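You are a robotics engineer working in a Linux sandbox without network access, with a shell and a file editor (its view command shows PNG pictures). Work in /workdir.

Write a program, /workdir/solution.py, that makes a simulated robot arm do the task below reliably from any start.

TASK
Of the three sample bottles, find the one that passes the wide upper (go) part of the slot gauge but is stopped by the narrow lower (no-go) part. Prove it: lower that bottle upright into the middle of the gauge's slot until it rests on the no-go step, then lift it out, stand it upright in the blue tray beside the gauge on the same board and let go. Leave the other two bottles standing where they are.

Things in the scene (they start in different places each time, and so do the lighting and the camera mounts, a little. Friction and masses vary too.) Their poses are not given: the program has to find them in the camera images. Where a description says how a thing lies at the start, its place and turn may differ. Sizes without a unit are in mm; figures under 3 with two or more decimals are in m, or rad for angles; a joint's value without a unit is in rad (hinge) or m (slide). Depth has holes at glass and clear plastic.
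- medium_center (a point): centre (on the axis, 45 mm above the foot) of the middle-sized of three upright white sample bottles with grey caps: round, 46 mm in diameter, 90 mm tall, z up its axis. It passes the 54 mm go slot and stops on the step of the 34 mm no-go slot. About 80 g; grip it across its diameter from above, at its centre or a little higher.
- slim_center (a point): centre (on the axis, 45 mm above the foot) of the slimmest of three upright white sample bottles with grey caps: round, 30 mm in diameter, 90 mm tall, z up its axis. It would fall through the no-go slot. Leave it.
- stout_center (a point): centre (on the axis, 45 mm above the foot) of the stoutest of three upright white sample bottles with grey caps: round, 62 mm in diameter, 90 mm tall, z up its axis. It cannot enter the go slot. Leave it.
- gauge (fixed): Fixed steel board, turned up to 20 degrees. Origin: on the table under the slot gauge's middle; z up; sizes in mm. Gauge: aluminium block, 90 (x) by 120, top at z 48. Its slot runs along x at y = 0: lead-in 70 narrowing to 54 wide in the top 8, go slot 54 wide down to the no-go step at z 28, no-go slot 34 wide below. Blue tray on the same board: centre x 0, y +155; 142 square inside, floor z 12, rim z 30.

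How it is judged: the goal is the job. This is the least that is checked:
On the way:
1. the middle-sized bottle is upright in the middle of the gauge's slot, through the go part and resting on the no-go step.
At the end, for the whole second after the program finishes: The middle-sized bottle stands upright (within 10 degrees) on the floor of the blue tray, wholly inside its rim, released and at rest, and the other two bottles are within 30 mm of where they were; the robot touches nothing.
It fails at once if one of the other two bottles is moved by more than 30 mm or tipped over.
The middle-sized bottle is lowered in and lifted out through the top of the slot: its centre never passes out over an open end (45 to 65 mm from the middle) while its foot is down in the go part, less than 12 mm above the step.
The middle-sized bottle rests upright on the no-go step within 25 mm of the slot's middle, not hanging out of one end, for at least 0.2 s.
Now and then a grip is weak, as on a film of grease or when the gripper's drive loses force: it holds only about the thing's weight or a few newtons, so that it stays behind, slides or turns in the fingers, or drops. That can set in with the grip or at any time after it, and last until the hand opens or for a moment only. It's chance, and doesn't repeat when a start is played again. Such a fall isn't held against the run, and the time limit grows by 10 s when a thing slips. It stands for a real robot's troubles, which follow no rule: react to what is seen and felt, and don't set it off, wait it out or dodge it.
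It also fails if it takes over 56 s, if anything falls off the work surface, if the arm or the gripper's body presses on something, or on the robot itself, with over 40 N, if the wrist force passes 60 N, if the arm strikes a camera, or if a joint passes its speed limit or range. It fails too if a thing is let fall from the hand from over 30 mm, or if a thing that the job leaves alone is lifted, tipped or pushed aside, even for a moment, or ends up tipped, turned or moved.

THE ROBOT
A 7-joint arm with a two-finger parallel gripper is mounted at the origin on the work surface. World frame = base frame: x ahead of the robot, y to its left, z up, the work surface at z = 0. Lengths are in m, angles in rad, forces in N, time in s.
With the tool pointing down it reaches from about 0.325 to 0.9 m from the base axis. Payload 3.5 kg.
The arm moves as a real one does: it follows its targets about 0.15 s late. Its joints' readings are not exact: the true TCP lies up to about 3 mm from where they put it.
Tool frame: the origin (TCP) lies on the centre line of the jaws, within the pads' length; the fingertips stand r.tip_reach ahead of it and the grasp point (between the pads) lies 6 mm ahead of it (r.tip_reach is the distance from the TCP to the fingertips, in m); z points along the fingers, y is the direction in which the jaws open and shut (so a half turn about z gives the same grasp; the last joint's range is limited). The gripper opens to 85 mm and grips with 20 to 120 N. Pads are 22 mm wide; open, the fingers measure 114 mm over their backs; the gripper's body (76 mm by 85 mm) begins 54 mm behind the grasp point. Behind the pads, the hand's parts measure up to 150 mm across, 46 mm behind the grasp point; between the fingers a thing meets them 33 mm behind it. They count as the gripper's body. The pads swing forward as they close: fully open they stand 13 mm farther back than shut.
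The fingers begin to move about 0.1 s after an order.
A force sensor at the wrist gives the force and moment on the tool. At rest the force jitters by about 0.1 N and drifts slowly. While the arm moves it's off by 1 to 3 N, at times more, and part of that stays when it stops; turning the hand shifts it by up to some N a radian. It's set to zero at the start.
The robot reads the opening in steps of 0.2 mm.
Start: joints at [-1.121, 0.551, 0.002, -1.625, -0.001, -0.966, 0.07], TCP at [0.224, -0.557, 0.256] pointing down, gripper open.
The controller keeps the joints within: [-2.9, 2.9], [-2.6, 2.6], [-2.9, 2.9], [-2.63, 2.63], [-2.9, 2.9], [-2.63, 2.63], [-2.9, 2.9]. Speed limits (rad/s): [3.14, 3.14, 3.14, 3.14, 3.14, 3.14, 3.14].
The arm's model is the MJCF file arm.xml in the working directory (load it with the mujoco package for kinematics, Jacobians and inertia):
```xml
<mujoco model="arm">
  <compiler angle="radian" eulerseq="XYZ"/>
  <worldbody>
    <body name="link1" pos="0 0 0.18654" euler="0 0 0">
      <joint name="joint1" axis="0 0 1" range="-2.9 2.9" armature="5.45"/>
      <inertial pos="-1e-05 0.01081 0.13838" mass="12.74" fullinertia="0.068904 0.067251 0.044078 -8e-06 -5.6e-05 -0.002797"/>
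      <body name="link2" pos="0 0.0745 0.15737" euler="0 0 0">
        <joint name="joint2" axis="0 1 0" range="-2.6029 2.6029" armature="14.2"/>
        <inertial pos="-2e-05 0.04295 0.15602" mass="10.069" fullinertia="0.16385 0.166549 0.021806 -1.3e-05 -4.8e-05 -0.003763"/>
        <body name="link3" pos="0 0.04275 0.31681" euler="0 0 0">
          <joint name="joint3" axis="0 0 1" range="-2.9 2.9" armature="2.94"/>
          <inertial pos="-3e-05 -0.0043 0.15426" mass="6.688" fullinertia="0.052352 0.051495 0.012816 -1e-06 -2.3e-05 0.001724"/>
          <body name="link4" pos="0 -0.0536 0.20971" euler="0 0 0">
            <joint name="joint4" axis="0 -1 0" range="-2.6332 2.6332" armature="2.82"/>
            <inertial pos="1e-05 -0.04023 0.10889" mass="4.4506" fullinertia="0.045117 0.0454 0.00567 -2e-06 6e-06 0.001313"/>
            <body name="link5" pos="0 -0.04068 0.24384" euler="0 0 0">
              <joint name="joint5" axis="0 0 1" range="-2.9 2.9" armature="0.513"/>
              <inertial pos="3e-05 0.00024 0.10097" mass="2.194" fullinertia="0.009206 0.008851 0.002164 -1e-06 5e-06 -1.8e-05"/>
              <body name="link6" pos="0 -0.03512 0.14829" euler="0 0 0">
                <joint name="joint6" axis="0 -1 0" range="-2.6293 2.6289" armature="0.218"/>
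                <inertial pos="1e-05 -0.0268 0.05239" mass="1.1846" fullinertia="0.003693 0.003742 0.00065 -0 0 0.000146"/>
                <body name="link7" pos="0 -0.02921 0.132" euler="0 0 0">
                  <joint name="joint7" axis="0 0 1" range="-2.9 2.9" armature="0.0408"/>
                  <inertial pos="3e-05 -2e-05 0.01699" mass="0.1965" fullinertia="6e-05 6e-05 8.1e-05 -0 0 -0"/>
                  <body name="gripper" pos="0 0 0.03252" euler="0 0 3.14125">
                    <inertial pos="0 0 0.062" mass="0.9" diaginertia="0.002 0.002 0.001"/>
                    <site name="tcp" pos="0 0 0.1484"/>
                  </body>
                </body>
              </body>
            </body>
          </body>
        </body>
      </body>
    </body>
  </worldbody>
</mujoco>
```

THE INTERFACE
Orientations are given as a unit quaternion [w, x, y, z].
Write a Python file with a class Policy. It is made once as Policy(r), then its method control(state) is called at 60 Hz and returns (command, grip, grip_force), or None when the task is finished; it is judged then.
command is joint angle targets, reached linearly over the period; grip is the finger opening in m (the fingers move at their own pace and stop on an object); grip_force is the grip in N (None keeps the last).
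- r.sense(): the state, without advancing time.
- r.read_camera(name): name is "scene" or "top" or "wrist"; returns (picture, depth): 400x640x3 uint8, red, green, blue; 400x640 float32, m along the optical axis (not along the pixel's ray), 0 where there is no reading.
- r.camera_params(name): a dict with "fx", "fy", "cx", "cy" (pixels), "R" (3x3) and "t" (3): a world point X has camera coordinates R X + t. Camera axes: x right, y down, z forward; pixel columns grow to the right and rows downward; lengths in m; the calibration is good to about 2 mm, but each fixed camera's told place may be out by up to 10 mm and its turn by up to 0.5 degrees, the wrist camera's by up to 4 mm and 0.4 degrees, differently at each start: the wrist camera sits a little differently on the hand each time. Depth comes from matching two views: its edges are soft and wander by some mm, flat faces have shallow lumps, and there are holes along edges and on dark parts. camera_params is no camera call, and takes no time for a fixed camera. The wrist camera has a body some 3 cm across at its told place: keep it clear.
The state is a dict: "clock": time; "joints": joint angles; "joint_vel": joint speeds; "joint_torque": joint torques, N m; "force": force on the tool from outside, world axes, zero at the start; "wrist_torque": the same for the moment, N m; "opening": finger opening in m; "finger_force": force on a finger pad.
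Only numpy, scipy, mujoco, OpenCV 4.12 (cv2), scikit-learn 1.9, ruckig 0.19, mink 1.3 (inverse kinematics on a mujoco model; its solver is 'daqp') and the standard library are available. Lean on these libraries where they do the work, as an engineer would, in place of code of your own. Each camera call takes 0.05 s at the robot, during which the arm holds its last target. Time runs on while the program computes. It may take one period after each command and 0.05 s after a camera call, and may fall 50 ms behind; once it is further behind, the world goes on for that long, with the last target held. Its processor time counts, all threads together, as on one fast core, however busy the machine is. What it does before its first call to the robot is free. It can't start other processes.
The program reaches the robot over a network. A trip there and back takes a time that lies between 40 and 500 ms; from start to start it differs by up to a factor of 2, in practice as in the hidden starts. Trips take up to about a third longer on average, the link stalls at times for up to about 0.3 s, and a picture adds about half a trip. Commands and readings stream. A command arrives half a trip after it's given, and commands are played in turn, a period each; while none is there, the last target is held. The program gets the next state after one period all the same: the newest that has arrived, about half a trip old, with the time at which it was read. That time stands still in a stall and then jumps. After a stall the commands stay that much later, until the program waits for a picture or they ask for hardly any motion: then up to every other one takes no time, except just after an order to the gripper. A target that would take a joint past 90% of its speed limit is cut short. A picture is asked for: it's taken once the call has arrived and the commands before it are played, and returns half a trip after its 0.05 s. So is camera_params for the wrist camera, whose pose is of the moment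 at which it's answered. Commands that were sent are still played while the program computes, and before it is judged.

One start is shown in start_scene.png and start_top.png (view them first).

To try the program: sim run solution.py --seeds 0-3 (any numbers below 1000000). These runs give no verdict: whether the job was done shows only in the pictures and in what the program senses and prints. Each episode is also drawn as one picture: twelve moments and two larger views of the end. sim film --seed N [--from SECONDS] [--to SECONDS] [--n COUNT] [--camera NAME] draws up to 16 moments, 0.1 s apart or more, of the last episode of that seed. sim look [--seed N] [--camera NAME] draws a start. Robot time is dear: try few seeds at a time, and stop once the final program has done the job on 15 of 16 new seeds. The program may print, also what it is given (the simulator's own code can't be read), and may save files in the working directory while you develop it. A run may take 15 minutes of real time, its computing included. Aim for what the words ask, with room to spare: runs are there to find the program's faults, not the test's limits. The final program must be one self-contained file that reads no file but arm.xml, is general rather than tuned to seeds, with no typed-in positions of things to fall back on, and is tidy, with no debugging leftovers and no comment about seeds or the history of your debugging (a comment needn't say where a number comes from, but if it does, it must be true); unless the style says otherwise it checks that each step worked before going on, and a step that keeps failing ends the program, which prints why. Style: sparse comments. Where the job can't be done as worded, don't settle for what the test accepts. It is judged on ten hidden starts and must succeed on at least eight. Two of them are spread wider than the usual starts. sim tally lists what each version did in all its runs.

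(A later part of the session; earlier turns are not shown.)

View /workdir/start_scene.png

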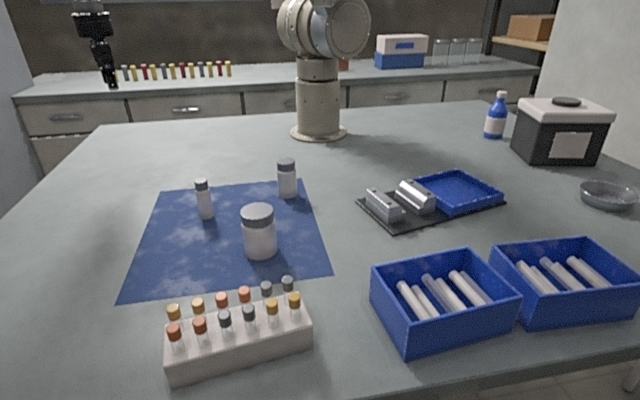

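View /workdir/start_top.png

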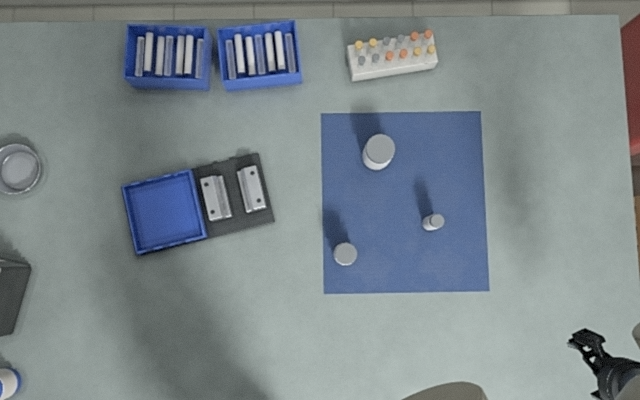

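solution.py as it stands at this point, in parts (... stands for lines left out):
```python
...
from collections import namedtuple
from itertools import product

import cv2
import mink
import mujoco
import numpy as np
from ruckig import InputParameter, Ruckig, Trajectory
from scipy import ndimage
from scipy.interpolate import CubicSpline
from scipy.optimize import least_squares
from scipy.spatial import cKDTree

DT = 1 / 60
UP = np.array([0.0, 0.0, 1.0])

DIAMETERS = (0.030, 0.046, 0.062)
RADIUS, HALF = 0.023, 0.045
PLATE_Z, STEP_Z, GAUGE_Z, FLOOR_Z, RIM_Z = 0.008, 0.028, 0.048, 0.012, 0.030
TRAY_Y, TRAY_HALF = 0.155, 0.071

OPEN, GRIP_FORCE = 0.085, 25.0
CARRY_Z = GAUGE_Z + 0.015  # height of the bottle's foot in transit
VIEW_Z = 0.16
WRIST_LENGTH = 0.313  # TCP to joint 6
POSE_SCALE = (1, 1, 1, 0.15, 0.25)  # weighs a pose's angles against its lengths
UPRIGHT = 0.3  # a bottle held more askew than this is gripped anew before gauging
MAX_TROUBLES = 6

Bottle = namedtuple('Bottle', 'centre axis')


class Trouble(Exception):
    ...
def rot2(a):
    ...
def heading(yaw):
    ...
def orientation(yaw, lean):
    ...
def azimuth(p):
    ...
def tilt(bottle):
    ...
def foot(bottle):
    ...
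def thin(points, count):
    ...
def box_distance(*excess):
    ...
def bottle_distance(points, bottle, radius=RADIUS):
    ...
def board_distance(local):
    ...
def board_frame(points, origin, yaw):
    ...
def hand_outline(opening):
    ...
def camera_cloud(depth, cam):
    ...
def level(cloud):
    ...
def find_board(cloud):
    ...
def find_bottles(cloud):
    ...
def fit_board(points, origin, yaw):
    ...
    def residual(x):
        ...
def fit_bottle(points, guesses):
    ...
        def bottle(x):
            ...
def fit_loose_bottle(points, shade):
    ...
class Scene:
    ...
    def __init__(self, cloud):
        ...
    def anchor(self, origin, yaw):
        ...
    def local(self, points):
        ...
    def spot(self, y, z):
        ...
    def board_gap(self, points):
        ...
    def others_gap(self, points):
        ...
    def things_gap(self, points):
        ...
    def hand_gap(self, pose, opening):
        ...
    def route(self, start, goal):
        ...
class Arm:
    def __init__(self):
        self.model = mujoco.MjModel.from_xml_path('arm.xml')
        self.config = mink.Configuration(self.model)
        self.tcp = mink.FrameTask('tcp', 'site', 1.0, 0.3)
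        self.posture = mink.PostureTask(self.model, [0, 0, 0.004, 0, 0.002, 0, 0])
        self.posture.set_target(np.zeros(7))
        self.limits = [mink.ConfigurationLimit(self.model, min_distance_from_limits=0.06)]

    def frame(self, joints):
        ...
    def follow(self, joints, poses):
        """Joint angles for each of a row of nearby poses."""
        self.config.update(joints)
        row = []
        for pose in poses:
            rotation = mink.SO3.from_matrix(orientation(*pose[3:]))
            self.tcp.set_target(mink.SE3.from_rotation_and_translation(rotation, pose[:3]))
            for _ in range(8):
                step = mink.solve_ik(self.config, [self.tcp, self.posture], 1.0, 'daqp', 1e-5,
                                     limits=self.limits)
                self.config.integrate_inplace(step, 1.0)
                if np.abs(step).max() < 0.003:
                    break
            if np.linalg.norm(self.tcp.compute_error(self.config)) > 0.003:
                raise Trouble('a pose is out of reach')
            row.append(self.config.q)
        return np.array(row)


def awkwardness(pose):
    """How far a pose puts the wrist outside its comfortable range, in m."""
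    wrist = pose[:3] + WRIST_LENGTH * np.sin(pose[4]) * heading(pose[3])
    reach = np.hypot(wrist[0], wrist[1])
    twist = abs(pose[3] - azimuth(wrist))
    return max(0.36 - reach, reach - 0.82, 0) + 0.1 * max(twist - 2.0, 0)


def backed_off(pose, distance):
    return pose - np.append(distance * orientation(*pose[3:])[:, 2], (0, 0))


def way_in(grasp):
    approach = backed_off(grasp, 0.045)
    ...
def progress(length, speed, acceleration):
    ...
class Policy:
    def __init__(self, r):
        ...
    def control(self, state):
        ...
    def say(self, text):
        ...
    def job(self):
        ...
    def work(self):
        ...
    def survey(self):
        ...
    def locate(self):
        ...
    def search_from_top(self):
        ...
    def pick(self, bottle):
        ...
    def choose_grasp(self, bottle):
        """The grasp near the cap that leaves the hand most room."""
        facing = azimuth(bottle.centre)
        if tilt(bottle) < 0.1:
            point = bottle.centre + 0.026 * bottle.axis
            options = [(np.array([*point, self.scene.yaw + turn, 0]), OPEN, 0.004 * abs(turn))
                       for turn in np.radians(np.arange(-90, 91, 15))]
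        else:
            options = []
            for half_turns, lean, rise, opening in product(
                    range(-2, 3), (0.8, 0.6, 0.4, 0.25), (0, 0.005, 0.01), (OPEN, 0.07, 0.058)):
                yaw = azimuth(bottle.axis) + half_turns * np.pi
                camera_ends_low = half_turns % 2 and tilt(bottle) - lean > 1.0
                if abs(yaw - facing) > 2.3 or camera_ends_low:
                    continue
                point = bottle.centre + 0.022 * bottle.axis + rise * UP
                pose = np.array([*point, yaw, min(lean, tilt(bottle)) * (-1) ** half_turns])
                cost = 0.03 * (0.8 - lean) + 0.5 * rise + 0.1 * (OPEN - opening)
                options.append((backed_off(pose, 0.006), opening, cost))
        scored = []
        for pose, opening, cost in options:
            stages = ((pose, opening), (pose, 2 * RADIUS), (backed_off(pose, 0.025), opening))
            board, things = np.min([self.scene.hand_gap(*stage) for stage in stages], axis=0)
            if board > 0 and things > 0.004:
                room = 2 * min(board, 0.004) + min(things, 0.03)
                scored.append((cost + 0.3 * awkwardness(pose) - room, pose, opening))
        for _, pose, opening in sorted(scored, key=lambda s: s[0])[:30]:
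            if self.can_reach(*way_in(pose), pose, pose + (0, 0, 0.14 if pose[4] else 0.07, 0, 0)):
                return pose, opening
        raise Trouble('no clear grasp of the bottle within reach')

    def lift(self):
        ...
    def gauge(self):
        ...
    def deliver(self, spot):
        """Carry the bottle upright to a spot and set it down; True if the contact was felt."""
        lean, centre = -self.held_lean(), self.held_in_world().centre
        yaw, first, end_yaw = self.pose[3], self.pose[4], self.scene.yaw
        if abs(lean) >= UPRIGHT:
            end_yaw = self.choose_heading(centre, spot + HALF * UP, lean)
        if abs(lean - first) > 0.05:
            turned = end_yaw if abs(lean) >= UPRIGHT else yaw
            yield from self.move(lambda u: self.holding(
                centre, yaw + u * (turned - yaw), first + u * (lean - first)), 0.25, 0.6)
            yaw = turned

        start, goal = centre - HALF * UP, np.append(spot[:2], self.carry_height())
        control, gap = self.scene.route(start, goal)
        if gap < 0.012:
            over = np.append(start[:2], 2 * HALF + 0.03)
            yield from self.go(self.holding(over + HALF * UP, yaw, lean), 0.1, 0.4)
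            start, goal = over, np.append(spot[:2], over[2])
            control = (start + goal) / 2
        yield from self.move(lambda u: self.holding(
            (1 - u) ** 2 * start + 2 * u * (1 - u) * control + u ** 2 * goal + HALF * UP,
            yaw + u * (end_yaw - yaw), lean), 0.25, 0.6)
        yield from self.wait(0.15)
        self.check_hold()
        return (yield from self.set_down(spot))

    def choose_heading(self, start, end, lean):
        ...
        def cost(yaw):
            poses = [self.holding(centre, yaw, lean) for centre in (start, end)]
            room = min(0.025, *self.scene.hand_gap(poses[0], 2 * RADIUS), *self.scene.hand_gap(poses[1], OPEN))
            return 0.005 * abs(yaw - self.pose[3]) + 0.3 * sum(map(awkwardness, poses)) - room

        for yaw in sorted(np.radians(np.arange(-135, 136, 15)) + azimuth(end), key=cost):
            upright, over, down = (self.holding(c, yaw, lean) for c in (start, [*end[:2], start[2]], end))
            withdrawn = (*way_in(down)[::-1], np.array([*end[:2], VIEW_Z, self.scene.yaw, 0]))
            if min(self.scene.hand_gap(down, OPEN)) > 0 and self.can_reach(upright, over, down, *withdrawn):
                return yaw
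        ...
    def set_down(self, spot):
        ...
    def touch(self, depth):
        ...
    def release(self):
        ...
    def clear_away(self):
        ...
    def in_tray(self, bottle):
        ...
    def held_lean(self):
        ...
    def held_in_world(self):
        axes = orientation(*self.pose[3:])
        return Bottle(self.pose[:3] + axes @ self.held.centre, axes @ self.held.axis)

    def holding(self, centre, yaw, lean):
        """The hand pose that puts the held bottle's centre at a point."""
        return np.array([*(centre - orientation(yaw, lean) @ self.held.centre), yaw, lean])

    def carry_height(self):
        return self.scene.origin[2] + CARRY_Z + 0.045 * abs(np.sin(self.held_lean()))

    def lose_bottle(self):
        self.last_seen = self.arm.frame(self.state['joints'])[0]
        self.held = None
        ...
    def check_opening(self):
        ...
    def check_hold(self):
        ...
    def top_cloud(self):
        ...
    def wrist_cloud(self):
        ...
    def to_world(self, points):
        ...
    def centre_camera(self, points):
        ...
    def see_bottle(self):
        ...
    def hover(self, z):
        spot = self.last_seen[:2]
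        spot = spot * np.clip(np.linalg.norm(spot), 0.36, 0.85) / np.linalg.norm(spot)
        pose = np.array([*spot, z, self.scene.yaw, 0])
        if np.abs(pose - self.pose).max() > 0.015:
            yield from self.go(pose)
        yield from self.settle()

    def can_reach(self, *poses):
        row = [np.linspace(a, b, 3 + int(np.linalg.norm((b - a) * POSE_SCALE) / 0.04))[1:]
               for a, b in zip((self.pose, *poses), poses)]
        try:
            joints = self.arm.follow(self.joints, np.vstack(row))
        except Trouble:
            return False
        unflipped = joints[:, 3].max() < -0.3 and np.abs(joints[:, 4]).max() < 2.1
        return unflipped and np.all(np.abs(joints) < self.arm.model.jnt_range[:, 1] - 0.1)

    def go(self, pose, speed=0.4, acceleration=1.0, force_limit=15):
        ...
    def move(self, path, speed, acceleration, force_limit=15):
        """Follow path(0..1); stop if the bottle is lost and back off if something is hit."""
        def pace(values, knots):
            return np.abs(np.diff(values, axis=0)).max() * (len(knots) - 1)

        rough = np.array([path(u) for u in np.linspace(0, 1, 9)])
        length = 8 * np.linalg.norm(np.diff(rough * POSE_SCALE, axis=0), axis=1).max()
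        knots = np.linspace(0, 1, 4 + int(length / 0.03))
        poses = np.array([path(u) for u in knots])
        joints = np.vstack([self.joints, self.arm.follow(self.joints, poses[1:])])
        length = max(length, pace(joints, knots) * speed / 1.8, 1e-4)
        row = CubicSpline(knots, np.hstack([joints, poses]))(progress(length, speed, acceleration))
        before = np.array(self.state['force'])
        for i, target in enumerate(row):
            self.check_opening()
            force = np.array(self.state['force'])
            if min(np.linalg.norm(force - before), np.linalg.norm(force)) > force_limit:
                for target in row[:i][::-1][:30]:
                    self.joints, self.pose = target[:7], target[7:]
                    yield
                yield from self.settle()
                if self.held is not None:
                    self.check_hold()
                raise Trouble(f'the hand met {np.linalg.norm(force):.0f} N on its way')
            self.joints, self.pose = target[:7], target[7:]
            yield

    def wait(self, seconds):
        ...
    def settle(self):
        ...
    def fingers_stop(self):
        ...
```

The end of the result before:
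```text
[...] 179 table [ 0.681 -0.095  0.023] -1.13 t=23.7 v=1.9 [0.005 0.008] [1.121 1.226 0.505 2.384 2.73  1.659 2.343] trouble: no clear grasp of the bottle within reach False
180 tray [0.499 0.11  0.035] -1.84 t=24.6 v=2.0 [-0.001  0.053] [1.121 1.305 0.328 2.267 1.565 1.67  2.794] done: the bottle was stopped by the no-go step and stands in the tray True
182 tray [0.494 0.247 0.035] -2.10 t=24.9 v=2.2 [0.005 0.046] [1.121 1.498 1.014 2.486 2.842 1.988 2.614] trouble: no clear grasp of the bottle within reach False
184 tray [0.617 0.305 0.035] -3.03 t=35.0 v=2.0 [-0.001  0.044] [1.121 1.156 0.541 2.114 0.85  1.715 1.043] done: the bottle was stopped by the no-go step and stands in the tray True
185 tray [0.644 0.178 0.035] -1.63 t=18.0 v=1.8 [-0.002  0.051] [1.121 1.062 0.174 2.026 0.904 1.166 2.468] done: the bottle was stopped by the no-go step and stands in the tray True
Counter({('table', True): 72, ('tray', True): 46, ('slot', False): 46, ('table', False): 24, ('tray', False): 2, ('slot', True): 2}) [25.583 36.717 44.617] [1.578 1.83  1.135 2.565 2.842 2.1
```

```bash
cd /workdir; python3 - <<'E'
s=open('solution.py').read()
s=s.replace("""        self.config = mink.Configuration(self.model)
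""","""        self.model.jnt_range[3, 1] = -0.25  # the elbow stays bent
        self.model.jnt_range[4] = -2.0, 2.0  # the wrist does not flip
        self.config = mink.Configuration(self.model)
""")
s=s.replace("""        return np.array(row)

""","""        return np.array(row)

    def trace(self, joints, path):
        \"\"\"Joint angles and poses at even steps along path(0..1), and its length.\"\"\"
        rough = np.array([path(u) for u in np.linspace(0, 1, 9)])
        length = 8 * np.linalg.norm(np.diff(rough * POSE_SCALE, axis=0), axis=1).max()
        poses = np.array([path(u) for u in np.linspace(0, 1, 4 + int(length / 0.03))])
        row = np.vstack([joints, self.follow(joints, poses[1:])])
        if np.abs(np.diff(row, axis=0)).max() > 0.6:
            raise Trouble('a path runs through a singularity')
        return row, poses, length

""",1)
a=s.index("    def can_reach");b=s.index("        before = np.array(self.state['force'])")
s=s[:a]+'''    def can_follow(self, *paths):
        joints = self.joints
        try:
            for path in paths:
                joints = self.arm.trace(joints, path)[0][-1]
        except Trouble:
            return False
        return True

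    def go(self, pose, speed=0.4, acceleration=1.0, force_limit=15):
        yield from self.move(*lines(self.pose, pose), speed, acceleration, force_limit)

    def move(self, path, speed, acceleration, force_limit=15):
        """Follow path(0..1); stop if the bottle is lost and back off if something is hit."""
        joints, poses, length = self.arm.trace(self.joints, path)
        turning = np.abs(np.diff(joints, axis=0)).max() * (len(joints) - 1)
        length = max(length, turning * speed / JOINT_SPEED, 1e-4)
        spline = CubicSpline(np.linspace(0, 1, len(joints)), np.hstack([joints, poses]))
        row = spline(progress(length, speed, acceleration))
'''+s[b:]
s=s.replace("def backed_off(","""def lines(*poses):
    return [interp1d([0, 1], [a, b], axis=0) for a, b in zip(poses, poses[1:])]


def backed_off(""")
s=s.replace("import CubicSpline","import CubicSpline, interp1d")
s=s.replace("VIEW_Z = 0.16\n","VIEW_Z = 0.16\nJOINT_SPEED = 1.8\n")
s=s.replace("self.can_reach(*way_in(pose), pose, pose + (0, 0, 0.14 if pose[4] else 0.07, 0, 0))","self.can_follow(*lines(self.pose, *way_in(pose), pose, lifted))")
s=s.replace("""[0])[:30]:
""","""[0])[:30]:
            lifted = pose + (0, 0, 0.14 if pose[4] else 0.07, 0, 0)
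""")
s=s.replace("""            withdrawn = (*way_in(down)[::-1], np.array([*end[:2], VIEW_Z, self.scene.yaw, 0]))
            if min(self.scene.hand_gap(down, OPEN)) > 0 and self.can_reach(upright, over, down, *withdrawn):
""","""            onward = lines(upright, over, down, *way_in(down)[::-1], [*end[:2], VIEW_Z, self.scene.yaw, 0])
            if min(self.scene.hand_gap(down, OPEN)) > 0 and self.can_follow(self.swing(yaw, lean), *onward):
""")
s=s.replace("""        yaw, first, end_yaw = self.pose[3], self.pose[4], self.scene.yaw
        if abs(lean) >= UPRIGHT:
            end_yaw = self.choose_heading(centre, spot + HALF * UP, lean)
        if abs(lean - first) > 0.05:
            turned = end_yaw if abs(lean) >= UPRIGHT else yaw
            yield from self.move(lambda u: self.holding(
                centre, yaw + u * (turned - yaw), first + u * (lean - first)), 0.25, 0.6)
            yaw = turned
""","""        yaw, end_yaw = self.pose[3], self.scene.yaw
        if abs(lean) >= UPRIGHT:
            yaw = end_yaw = self.choose_heading(centre, spot + HALF * UP, lean)
        if np.abs(self.pose[3:] - (yaw, lean)).max() > 0.02:
            yield from self.move(self.swing(yaw, lean), 0.25, 0.6)
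""")
s=s.replace("""    def carry_height(self)""","""    def swing(self, yaw, lean):
        \"\"\"The path that turns the hand about the held bottle's centre.\"\"\"
        centre, (angles,) = self.held_in_world().centre, lines(self.pose[3:], (yaw, lean))
        return lambda u: self.holding(centre, *angles(u))

    def carry_height(self)""")
open('solution.py','w').write(s)
E
OMP_NUM_THREADS=1 python3 dev/mock.py | grep -v " slot " | cut -c1-190
```

```text
0 table [ 0.486 -0.323  0.023] 0.86 t=3.4 v=0.7 [0.148 0.06 ] [1.121 0.649 0.004 1.788 0.003 0.965 0.583] trouble: no clear grasp of the bottle within reach False
1 table [ 0.5   -0.075  0.023] 2.82 t=3.8 v=0.8 [0.104 0.06 ] [1.121 0.56  0.004 2.042 0.004 0.965 0.217] trouble: no clear grasp of the bottle within reach False
5 table [ 0.417 -0.101  0.023] -1.35 t=3.7 v=0.9 [0.131 0.051] [1.121 0.56  0.005 2.175 0.004 0.965 0.143] trouble: no clear grasp of the bottle within reach False
8 table [ 0.716 -0.143  0.023] -1.09 t=21.0 v=2.0 [0.005 0.026] [1.121 1.156 0.607 2.256 1.435 1.413 1.086] trouble: a path runs through a singularity False
9 table [ 0.694 -0.333  0.023] 2.26 t=3.7 v=0.7 [0.148 0.063] [1.121 0.931 0.004 1.655 0.004 1.079 0.079] trouble: no clear grasp of the bottle within reach False
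15 tray [0.655 0.136 0.035] 1.21 t=20.0 v=1.9 [-0.001  0.052] [1.121 1.336 0.195 1.99  1.089 1.726 2.309] done: the bottle was stopped by the no-go step and stands in the tray True
28 table [ 0.416 -0.136  0.023] -2.94 t=3.6 v=0.9 [0.148 0.044] [1.121 0.56  0.005 2.149 0.004 0.965 0.079] trouble: no clear grasp of the bottle within reach False
32 table [0.62  0.282 0.023] -1.11 t=32.7 v=1.8 [-0.002  0.046] [1.121 1.127 0.278 2.101 0.826 1.43  2.608] done: the bottle was stopped by the no-go step and stands in the tray True
33 table [ 0.574 -0.219  0.023] 1.61 t=3.6 v=0.7 [0.138 0.065] [1.121 0.689 0.004 1.804 0.004 0.965 0.079] trouble: no clear grasp of the bottle within reach False
39 tray [0.607 0.166 0.035] -2.22 t=32.7 v=1.9 [-0.001  0.066] [1.121 1.83  2.076 2.362 1.941 1.968 2.736] done: the bottle was stopped by the no-go step and stands in the tray True
52 table [ 0.584 -0.012  0.023] 0.73 t=34.3 v=2.0 [-0.     0.044] [1.121 1.224 1.705 2.152 1.943 1.646 1.9  ] done: the bottle was stopped by the no-go step and stands in the tray True
57 table [ 0.526 -0.248  0.023] -1.00 t=34.7 v=2.0 [0.01  0.001] [1.121 1.819 1.158 2.005 1.116 1.536 2.843] done: the bottle was stopped by the no-go step and stands in the tray True
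59 table [ 0.711 -0.283  0.023] -3.11 t=3.8 v=0.7 [0.148 0.037] [1.121 0.923 0.004 1.671 0.004 1.07  0.08 ] trouble: no clear grasp of the bottle within reach False
61 tray [0.589 0.222 0.035] -2.15 t=32.9 v=1.9 [-0.     0.079] [1.121 1.872 2.107 2.369 1.94  1.968 2.738] done: the bottle was stopped by the no-go step and stands in the tray True
64 tray [0.611 0.227 0.035] 2.79 t=4.6 v=0.9 [0.1   0.044] [1.121 0.742 0.005 2.084 0.004 0.965 0.573] trouble: no clear grasp of the bottle within reach False
73 table [ 0.47  -0.329  0.023] 3.05 t=3.3 v=0.6 [0.148 0.07 ] [1.121 0.637 0.005 1.803 0.004 0.965 0.256] trouble: no clear grasp of the bottle within reach False
74 table [ 0.581 -0.009  0.023] 1.06 t=4.1 v=0.8 [0.1   0.044] [1.121 0.645 0.005 1.979 0.003 0.965 0.29 ] trouble: no clear grasp of the bottle within reach False
78 table [ 0.693 -0.013  0.023] -0.51 t=16.8 v=1.9 [0.005 0.025] [1.466 1.836 1.247 2.047 0.904 1.332 2.846] trouble: a path runs through a singularity False
82 table [0.498 0.269 0.023] -1.73 t=4.6 v=1.0 [0.116 0.029] [1.121 0.625 0.005 2.234 0.004 0.965 0.713] trouble: no clear grasp of the bottle within reach False
86 tray [0.478 0.228 0.035] -0.99 t=33.3 v=1.9 [-0.     0.046] [1.121 1.086 0.394 2.245 1.105 1.205 2.718] done: the bottle was stopped by the no-go step and stands in the tray True
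87 tray [0.618 0.121 0.035] -0.12 t=33.9 v=2.1 [-0.001  0.03 ] [1.121 1.235 0.509 2.306 0.845 1.766 0.906] done: the bottle was stopped by the no-go step and stands in the tray True
106 table [ 0.413 -0.27   0.023] 3.03 t=3.3 v=0.7 [0.148 0.043] [1.121 0.56  0.005 2.004 0.004 0.965 0.351] trouble: no clear grasp of the bottle within reach False
110 tray [0.513 0.27  0.035] 2.70 t=18.2 v=1.8 [-0.001  0.046] [1.57  1.431 0.854 2.217 0.513 1.674 1.811] done: the bottle was stopped by the no-go step and stands in the tray True
111 tray [0.593 0.151 0.035] -2.18 t=32.9 v=2.1 [-0.002  0.065] [1.121 1.826 2.09  2.381 1.941 1.972 2.736] done: the bottle was stopped by the no-go step and stands in the tray True
135 tray [0.645 0.149 0.035] -1.52 t=17.8 v=1.8 [-0.001  0.077] [1.121 1.058 0.17  2.008 0.797 1.209 2.473] done: the bottle was stopped by the no-go step and stands in the tray True
144 table [ 0.495 -0.303  0.023] -2.56 t=3.4 v=0.6 [0.148 0.063] [1.121 0.644 0.004 1.804 0.003 0.965 0.545] trouble: no clear grasp of the bottle within reach False
147 table [ 0.586 -0.269  0.023] -2.62 t=3.6 v=0.7 [0.148 0.058] [1.121 0.731 0.004 1.745 0.004 0.965 0.07 ] trouble: no clear grasp of the bottle within reach False
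161 tray [0.592 0.188 0.035] 1.83 t=31.1 v=1.8 [-0.001  0.052] [1.121 1.121 0.194 2.087 0.703 1.283 2.553] done: the bottle was stopped by the no-go step and stands in the tray True
168 table [0.412 0.181 0.023] -1.44 t=4.3 v=1.1 [0.121 0.026] [1.121 0.56  0.005 2.322 0.005 0.965 0.441] trouble: no clear grasp of the bottle within reach False
173 table [ 0.562 -0.168  0.023] -2.71 t=3.7 v=0.7 [0.134 0.043] [1.121 0.652 0.005 1.867 0.004 0.965 0.08 ] trouble: no clear grasp of the bottle within reach False
176 table [ 0.663 -0.116  0.023] 2.32 t=4.0 v=0.7 [0.148 0.042] [1.121 0.773 0.004 1.81  0.003 0.965 0.458] trouble: no clear grasp of the bottle within reach False
180 tray [0.499 0.11  0.035] -1.84 t=17.1 v=2.1 [-0.001  0.053] [1.466 1.79  0.969 2.165 1.148 0.965 2.848] trouble: a path runs through a singularity False
184 tray [0.617 0.305 0.035] -3.03 t=35.0 v=2.0 [-0.001  0.044] [1.121 1.156 0.541 2.114 0.85  1.715 1.043] done: the bottle was stopped by the no-go step and stands in the tray True
185 tray [0.644 0.178 0.035] -1.63 t=18.0 v=1.8 [-0.002  0.051] [1.121 1.062 0.174 2.026 0.904 1.166 2.468] done: the bottle was stopped by the no-go step and stands in the tray True
Counter({('table', True): 78, ('tray', True): 46, ('slot', False): 46, ('table', False): 18, ('tray', False): 2, ('slot', True): 2}) [30.842 35.34  40.65 ] [1.578 1.893 2.251 2.575 1.955 2.5
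```

```bash
cd /workdir; python3 - <<'E'
s=open('solution.py').read()
s=s.replace("""        self.model.jnt_range[3, 1] = -0.25  # the elbow stays bent
        self.model.jnt_range[4] = -2.0, 2.0  # the wrist does not flip
""","""        # Keep the elbow up and bent, and the wrist from flipping.
        self.model.jnt_range[1:5] = (-0.5, 1.5), (-0.8, 0.8), (-2.6, -0.25), (-2.0, 2.0)
""")
open('solution.py','w').write(s)
E
OMP_NUM_THREADS=1 python3 dev/mock.py | grep -v " slot " | grep -v -e "t=[34]\.[0-9] " -e done| cut -c1-220
cat > dev/fault.py <<'E'
exec(open('/workdir/dev/trace.py').read())
Tr=Policy
class Policy(Tr):
    """Test harness: lets the bottle go in transit; the case is picked by a counter file."""
    def __init__(s,r):
        super().__init__(r); s.n=0; s.fired=None; s.case=None
    def control(s,st):
        out=super().control(st)
        if out is None or s.scene is None: return out
        if s.case is None: s.case=CASES[int(s.scene.origin[0]*1e3)]; print('CASE',s.case)
        if s.fired is None and s.held is not None:
            y=s.scene.local(s.pose[:3])[1]; g,lo=s.case
            if s.gauged==g and y>lo and s.pose[2]>.12: s.fired=0; s.say('INJECT drop')
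        if s.fired is not None and s.fired<22:
            s.fired+=1; return out[0],.056,out[2]
        return out
CASES={562:(False,-.15),565:(True,.045),495:(False,-.09),538:(True,.075)}
E
sim run dev/fault.py --seeds 0-3 | grep -v "hold c"
```

```text
55 table [ 0.703 -0.306  0.023] 1.28 t=7.7 v=1.6 [0.015 0.003] [1.121 1.09  0.073 1.663 0.247 1.174 1.394] trouble: the arm cannot stand the bottle up False
105 table [ 0.717 -0.287  0.023] 0.87 t=7.6 v=1.6 [0.01  0.029] [1.121 1.174 0.052 1.667 0.196 1.268 1.017] trouble: the arm cannot stand the bottle up False
175 table [ 0.568 -0.302  0.023] 0.40 t=7.0 v=1.1 [0.005 0.017] [1.121 1.026 0.044 1.728 0.161 1.104 0.64 ] trouble: the arm cannot stand the bottle up False
Counter({('table', True): 75, ('tray', True): 47, ('slot', False): 46, ('table', False): 21, ('slot', True): 2, ('tray', False): 1}) [30.942 35.497 41.483] [1.344 1.458 0.727 2.553 1.953 2.536 2.853]
seed 0: ran (34.5 s, 0.47 s of it while the program computed)
  peaks (forces smoothed over 0.04 s; joint_speed as a share of its limit): {'wrist_N': 6.3, 'joint_speed': 0.32}
  printed:
    CASE (False, -0.15)
      5.3 s    see (array([ 0.4144, -0.1628,  0.0467]), array([-0., -0.,  1.]), 'local', array([-0.0825, -0.206 , -0.    ]))
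      5.3 s    grasp (array([ 0.4143, -0.1628,  0.0727, -0.3483,  0.    ]), 0.085) gap [0.059  0.1379]
      9.9 s  INJECT drop
     10.7 s  trouble: the bottle has left the fingers
     13.1 s    see (array([ 0.4649, -0.1054,  0.0461]), array([-0.  , -0.01,  1.  ]), 'local', array([-0.0546, -0.1346, -0.0006]))
     14.7 s    see (array([ 0.4653, -0.1061,  0.0466]), array([-0., -0.,  1.]), 'local', array([-0.0539, -0.1353, -0.0001]))
     14.7 s    grasp (array([ 0.4652, -0.1061,  0.0726, -0.3483,  0.    ]), 0.085) gap [0.0219 0.1149]
     23.6 s    touch True after 3.6 mm
     24.4 s  the bottle rests on the no-go step, off its middle by [-0.3  0.1 -0.5] mm
     30.9 s    touch True after 3.6 mm
     33.1 s    see (array([0.6156, 0.1487, 0.0582]), array([-0., -0.,  1.]), 'local', array([0.0003, 0.1554, 0.0115]))
     33.1 s  done: the bottle was stopped by the no-go step and stands in the tray
    /workdir/dev/t_5623.pkl
seed 1: ran (51.9 s, 0.79 s of it while the program computed)
  peaks (forces smoothed over 0.04 s; joint_speed as a share of its limit): {'wrist_N': 5.48, 'joint_speed': 0.58}
  printed:
    CASE (True, 0.045)
      5.9 s    see (array([ 0.5182, -0.2771,  0.0454]), array([-0.  , -0.01,  1.  ]), 'local', array([-0.1555, -0.3339,  0.0001]))
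      5.9 s    grasp (array([ 0.5181, -0.2773,  0.0714,  0.3067,  0.    ]), 0.085) gap [0.0591 0.0572]
      9.4 s  trouble: the bottle has left the fingers
     11.2 s    see (array([ 0.518 , -0.2767,  0.0453]), array([-0.  , -0.01,  1.  ]), 'local', array([-0.1556, -0.3333, -0.    ]))
     11.2 s    grasp (array([ 0.5179, -0.2769,  0.0713,  0.3067,  0.    ]), 0.085) gap [0.059  0.0572]
     20.6 s    touch True after 3.0 mm
     21.3 s  the bottle rests on the no-go step, off its middle by [-0.3  0.1  0.1] mm
     23.2 s    see (array([0.5662, 0.0882, 0.0734]), array([ 0.  , -0.01,  1.  ]), 'local', array([ 0.0003, -0.0001,  0.028 ]))
     23.2 s    grasp (array([0.5662, 0.0881, 0.0994, 0.3067, 0.    ]), 0.085) gap [0.039  0.1697]
     27.2 s  INJECT drop
     28.0 s  trouble: the bottle has left the fingers
     29.9 s    see (array([0.5279, 0.2069, 0.0444]), array([-0.3 ,  0.93, -0.21]), 'local', array([-0.0002,  0.0805,  0.0537]))
     30.4 s    see (array([0.528 , 0.2072, 0.0446]), array([-0.3 ,  0.93, -0.21]), 'local', array([0.    , 0.0807, 0.0537]))
     30.4 s    grasp (array([0.52  , 0.2317, 0.0441, 1.8838, 0.8   ]), 0.085) gap [0.0141 0.3672]
     43.7 s    touch True after 3.3 mm
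     50.5 s    see (array([0.5174, 0.2374, 0.0574]), array([-0., -0.,  1.]), 'local', array([-0.0009,  0.1568,  0.0121]))
     50.5 s  done: the bottle was stopped by the no-go step and stands in the tray
    /workdir/dev/t_5658.pkl
seed 2: ran (20.87 s, 1.11 s of it while the program computed)
  peaks (forces smoothed over 0.04 s; joint_speed as a share of its limit): {'wrist_N': 2.38, 'joint_speed': 0.36}
  printed:
    CASE (False, -0.09)
      5.6 s    see (array([ 0.5241, -0.292 ,  0.0447]), array([0.  , 0.01, 1.  ]), 'local', array([ 0.1337, -0.3375, -0.0003]))
      5.6 s    grasp (array([ 0.5241, -0.2919,  0.0707, -0.299 ,  0.    ]), 0.085) gap [0.0587 0.0476]
     11.1 s  INJECT drop
     11.9 s  trouble: the bottle has left the fingers
     14.3 s    see (array([ 0.5155, -0.1028,  0.0231]), array([-0.28, -0.96,  0.  ]), 'local', array([ 0.0688, -0.114 ,  0.023 ]))
     16.0 s    see (array([ 0.5172, -0.1011,  0.0227]), array([-0.28, -0.96,  0.  ]), 'local', array([ 0.0702, -0.1119,  0.0226]))
     16.4 s    see (array([ 0.5172, -0.1007,  0.0227]), array([-0.28, -0.96, -0.  ]), 'local', array([ 0.0698, -0.1115,  0.0227]))
     16.4 s  trouble: no clear grasp of the bottle within reach
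     16.7 s    see (array([ 0.5171, -0.1014,  0.0227]), array([-0.28, -0.96,  0.  ]), 'local', array([ 0.07  , -0.1122,  0.0226]))
     17.2 s    see (array([ 0.5173, -0.1008,  0.0227]), array([-0.28, -0.96, -0.  ]), 'local', array([ 0.0699, -0.1116,  0.0227]))
     17.2 s  trouble: no clear grasp of the bottle within reach
     17.5 s    see (array([ 0.5172, -0.1012,  0.0228]), array([-0.27, -0.96, -0.  ]), 'local', array([ 0.0699, -0.112 ,  0.0228]))
     17.9 s    see (array([ 0.517 , -0.1018,  0.0227]), array([-0.27, -0.96, -0.  ]), 'local', array([ 0.0698, -0.1127,  0.0227]))
     17.9 s  trouble: no clear grasp of the bottle within reach
     18.2 s    see (array([ 0.5173, -0.1011,  0.0227]), array([-0.28, -0.96, -0.  ]), 'local', array([ 0.07  , -0.1119,  0.0227]))
     18.7 s    see (array([ 0.517 , -0.1017,  0.0227]), array([-0.28, -0.96, -0.  ]), 'local', array([ 0.07  , -0.1125,  0.0228]))
     18.7 s  trouble: no clear grasp of the bottle within reach
     19.0 s    see (array([ 0.517 , -0.1016,  0.0228]), array([-0.28, -0.96, -0.  ]), 'local', array([ 0.0701, -0.1125,  0.0228]))
     19.4 s    see (array([ 0.5172, -0.101 ,  0.0227]), array([-0.28, -0.96, -0.  ]), 'local', array([ 0.07  , -0.1118,  0.0227]))
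     19.4 s  trouble: no clear grasp of the bottle within reach
     19.4 s  giving up after 6 troubles, the last: no clear grasp of the bottle within reach
    /workdir/dev/t_4957.pkl
seed 3: ran (38.67 s, 0.61 s of it while the program computed)
  peaks (forces smoothed over 0.04 s; joint_speed as a share of its limit): {'wrist_N': 8.05, 'joint_speed': 0.58}
  printed:
    CASE (True, 0.075)
      4.8 s    see (array([ 0.6749, -0.207 ,  0.0459]), array([ 0.  , -0.01,  1.  ]), 'local', array([ 0.1283, -0.1698, -0.0003]))
      4.8 s    grasp (array([ 0.675 , -0.2071,  0.0719,  0.0472,  0.    ]), 0.085) gap [0.0587 0.1158]
     13.5 s    touch True after 2.9 mm
     14.1 s  the bottle rests on the no-go step, off its middle by [-0.1  0.2  0.2] mm
     15.9 s  INJECT drop
     16.6 s  trouble: the bottle has left the fingers
     18.4 s    see (array([0.5303, 0.1208, 0.0358]), array([-0.04,  1.  ,  0.  ]), 'local', array([-0.0007,  0.1192,  0.0346]))
     18.9 s    see (array([0.5303, 0.1208, 0.0359]), array([-0.04,  1.  ,  0.  ]), 'local', array([-0.0007,  0.1192,  0.0346]))
     18.9 s    grasp (array([0.5292, 0.1471, 0.0402, 1.6148, 0.8   ]), 0.085) gap [0.0108 0.3316]
     31.1 s    touch True after 2.2 mm
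     37.3 s    see (array([0.5312, 0.1117, 0.0582]), array([-0., -0.,  1.]), 'local', array([-0.0001,  0.1551,  0.012 ]))
     37.3 s  done: the bottle was stopped by the no-go step and stands in the tray
    /workdir/dev/t_5386.pkl
seed 0 drawn, picture: /workdir/pics/film_16_0.png
seed 1 drawn, picture: /workdir/pics/film_16_1.png
seed 2 drawn, picture: /workdir/pics/film_16_2.png
seed 3 drawn, picture: /workdir/pics/film_16_3.png
4 run
```

```bash
cd /workdir; cat > dev/tr.py <<'E'
import pickle,sys,numpy as np
log,_=pickle.load(open('dev/t_%s.pkl'%sys.argv[1],'rb'));last=None
for st,p,g in log:
    k=(round(st['finger_force']/3),round(st['opening']*(2000 if .043<st['opening']<.047 else 50)),g)
    if k!=last: print('%.2f'%st['clock'],p.round(3),g,round(st['opening'],4),round(st['finger_force'],1),st['force'].round(1))
    last=k
E
python3 dev/tr.py 5658
```

View /workdir/pics/film_16_1.png

View /workdir/pics/film_16_2.png

```text
0.03 [ 0.223 -0.553  0.249 -1.188  0.   ] 0.085 0.0854 0.0 [-0.  -0.1  0.3]
7.75 [ 0.518 -0.277  0.071  0.307  0.   ] 0.0 0.0849 0.0 [0.3 0.3 0.4]
8.05 [ 0.518 -0.277  0.071  0.307  0.   ] 0.0 0.0695 0.0 [0.3 1.  0.1]
8.18 [ 0.518 -0.277  0.071  0.307  0.   ] 0.0 0.0499 0.0 [0.6 0.8 0.1]
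8.21 [ 0.518 -0.277  0.071  0.307  0.   ] 0.0 0.046 0.6 [0.  0.8 0.5]
8.22 [ 0.518 -0.277  0.071  0.307  0.   ] 0.0 0.0455 26.1 [0.2 1.3 9.1]
8.52 [ 0.518 -0.277  0.071  0.307  0.   ] 0.0 0.046 4.6 [0.2 0.4 0.6]
8.53 [ 0.518 -0.277  0.071  0.307  0.   ] 0.0 0.046 4.0 [0.4 0.4 0.3]
9.12 [ 0.518 -0.277  0.116  0.307  0.   ] 0.0 0.046 1.5 [-0.   1.3  0.1]
9.15 [ 0.518 -0.277  0.117  0.307  0.   ] 0.0 0.046 2.0 [0.3 1.1 0.2]
9.17 [ 0.518 -0.277  0.119  0.307  0.   ] 0.0 0.0457 2.2 [ 0.1  0.8 -0.4]
9.33 [ 0.518 -0.277  0.131  0.307  0.   ] 0.0 0.0426 0.0 [0.1 0.7 0.1]
9.39 [ 0.518 -0.277  0.133  0.307  0.   ] 0.085 0.0334 0.0 [-0.1  0.7 -0.6]
9.43 [ 0.518 -0.277  0.133  0.307  0.   ] 0.085 0.0281 0.0 [ 0.1  1.2 -0.1]
9.55 [ 0.518 -0.277  0.133  0.307  0.   ] 0.085 0.008 0.0 [0.5 1.2 0.6]
9.61 [ 0.518 -0.277  0.133  0.307  0.   ] 0.085 0.0102 0.0 [0.2 0.9 0.6]
9.75 [ 0.518 -0.277  0.133  0.307  0.   ] 0.085 0.0312 0.0 [0.2 0.8 0.1]
9.83 [ 0.518 -0.277  0.133  0.307  0.   ] 0.085 0.0436 0.0 [0.5 0.8 0.3]
9.85 [ 0.518 -0.277  0.133  0.307  0.   ] 0.085 0.046 0.0 [0.2 0.8 0.2]
9.87 [ 0.518 -0.277  0.133  0.307  0.   ] 0.085 0.0486 0.0 [0.4 0.7 0. ]
9.90 [ 0.518 -0.277  0.133  0.307  0.   ] 0.085 0.0535 0.0 [ 0.2  0.7 -0.1]
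10.02 [ 0.518 -0.277  0.133  0.307  0.   ] 0.085 0.0704 0.0 [ 0.3  1.  -0.2]
13.09 [ 0.518 -0.277  0.071  0.307  0.   ] 0.0 0.0849 0.0 [0.5 1.  0.1]
13.38 [ 0.518 -0.277  0.071  0.307  0.   ] 0.0 0.0695 0.0 [0.3 1.  0.1]
13.53 [ 0.518 -0.277  0.071  0.307  0.   ] 0.0 0.0486 0.0 [ 0.4  0.8 -0.1]
13.54 [ 0.518 -0.277  0.071  0.307  0.   ] 0.0 0.046 0.5 [0.1 0.4 0.7]
13.55 [ 0.518 -0.277  0.071  0.307  0.   ] 0.0 0.0455 27.1 [0.4 0.2 7.1]
17.77 [ 0.566  0.088  0.134  0.307 -0.   ] 0.0 0.0457 8.6 [ 0.2  0.7 -0.7]
17.79 [ 0.566  0.088  0.134  0.307 -0.   ] 0.0 0.0457 6.0 [ 0.3  0.7 -0.8]
17.85 [0.566 0.088 0.134 0.307 0.001] 0.0 0.046 4.3 [ 0.5  0.8 -0.3]
17.87 [0.566 0.088 0.134 0.307 0.002] 0.0 0.0453 31.0 [ 0.7  0.9 -1.2]
21.55 [ 0.566  0.088  0.105  0.307 -0.003] 0.085 0.0453 29.9 [-0.7  1.   5.3]
21.74 [ 0.566  0.088  0.105  0.307 -0.003] 0.085 0.0467 0.0 [0.9 0.5 0.4]
21.75 [ 0.566  0.088  0.105  0.307 -0.003] 0.085 0.0477 0.0 [1.  0.5 0.4]
21.77 [ 0.566  0.088  0.105  0.307 -0.003] 0.085 0.0501 0.0 [0.1 0.6 0.4]
21.91 [ 0.566  0.088  0.105  0.307 -0.003] 0.085 0.0704 0.0 [0.4 0.5 0.1]
24.91 [0.566 0.088 0.099 0.307 0.   ] 0.0 0.0849 0.0 [0.4 0.7 0.1]
25.21 [0.566 0.088 0.099 0.307 0.   ] 0.0 0.0695 0.0 [0.4 0.7 0.2]
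25.34 [0.566 0.088 0.099 0.307 0.   ] 0.0 0.0499 0.0 [0.4 0.8 0.1]
25.38 [0.566 0.088 0.099 0.307 0.   ] 0.0 0.0455 25.8 [-1.1  1.6 10.4]
27.48 [ 0.529  0.206  0.134  0.307 -0.001] 0.0 0.0479 0.0 [0.  0.4 0. ]
27.51 [ 0.527  0.212  0.134  0.307 -0.001] 0.0 0.0513 0.0 [ 0.8 -0.3  1.2]
27.90 [ 0.519  0.236  0.134  0.307 -0.001] 0.0 0.0465 0.0 [ 0.3  1.  -0.3]
27.92 [ 0.519  0.236  0.134  0.307 -0.001] 0.0 0.044 0.0 [-0.5  1.1 -0. ]
27.93 [ 0.519  0.236  0.134  0.307 -0.001] 0.0 0.0416 0.0 [0.2 1.1 0.4]
28.00 [ 0.519  0.236  0.134  0.307 -0.001] 0.085 0.0315 0.0 [ 0.2  0.8 -0. ]
28.02 [ 0.519  0.236  0.134  0.307 -0.001] 0.085 0.029 0.0 [0.4 1.5 0.2]
28.15 [ 0.519  0.236  0.134  0.307 -0.001] 0.085 0.009 0.0 [ 0.6  1.4 -0. ]
28.41 [ 0.519  0.236  0.134  0.307 -0.001] 0.085 0.0157 0.0 [ 0.6  0.6 -0. ]
28.53 [ 0.519  0.236  0.134  0.307 -0.001] 0.085 0.0346 0.0 [0.5 0.5 0.3]
28.59 [ 0.519  0.236  0.134  0.307 -0.001] 0.085 0.0433 0.0 [0.4 0.6 0.2]
28.61 [ 0.519  0.236  0.134  0.307 -0.001] 0.085 0.0457 0.0 [0.5 0.4 0.3]
28.62 [ 0.519  0.236  0.134  0.307 -0.001] 0.085 0.0482 0.0 [ 0.5  0.5 -0.1]
28.65 [ 0.519  0.236  0.134  0.307 -0.001] 0.085 0.052 0.0 [0.2 0.5 0.2]
28.78 [ 0.519  0.236  0.134  0.307 -0.001] 0.085 0.0711 0.0 [ 0.6  0.6 -0.1]
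33.92 [0.52  0.232 0.044 1.884 0.8  ] 0.0 0.0849 0.0 [-0.5  1.2 -0.3]
34.23 [0.52  0.232 0.044 1.884 0.8  ] 0.0 0.0682 0.0 [-0.5  0.9 -0.4]
34.37 [0.52  0.232 0.044 1.884 0.8  ] 0.0 0.0474 0.2 [-0.2  1.1 -0.4]
34.38 [0.52  0.232 0.044 1.884 0.8  ] 0.0 0.0453 30.8 [-0.6  1.1  0.7]
43.93 [ 0.52   0.231  0.082  1.736 -0.992] 0.085 0.0453 29.2 [-0.  -1.4  5.7]
44.12 [ 0.52   0.231  0.082  1.736 -0.992] 0.085 0.0467 0.0 [-0.3  0.9  1.4]
44.14 [ 0.52   0.231  0.082  1.736 -0.992] 0.085 0.0486 0.0 [ 0.1 -0.2 -0.2]
44.17 [ 0.52   0.231  0.082  1.736 -0.992] 0.085 0.0523 0.0 [0.1 0.1 0.1]
44.29 [ 0.52   0.231  0.082  1.736 -0.992] 0.085 0.0702 0.0 [-0.2  0.3  0.2]
```

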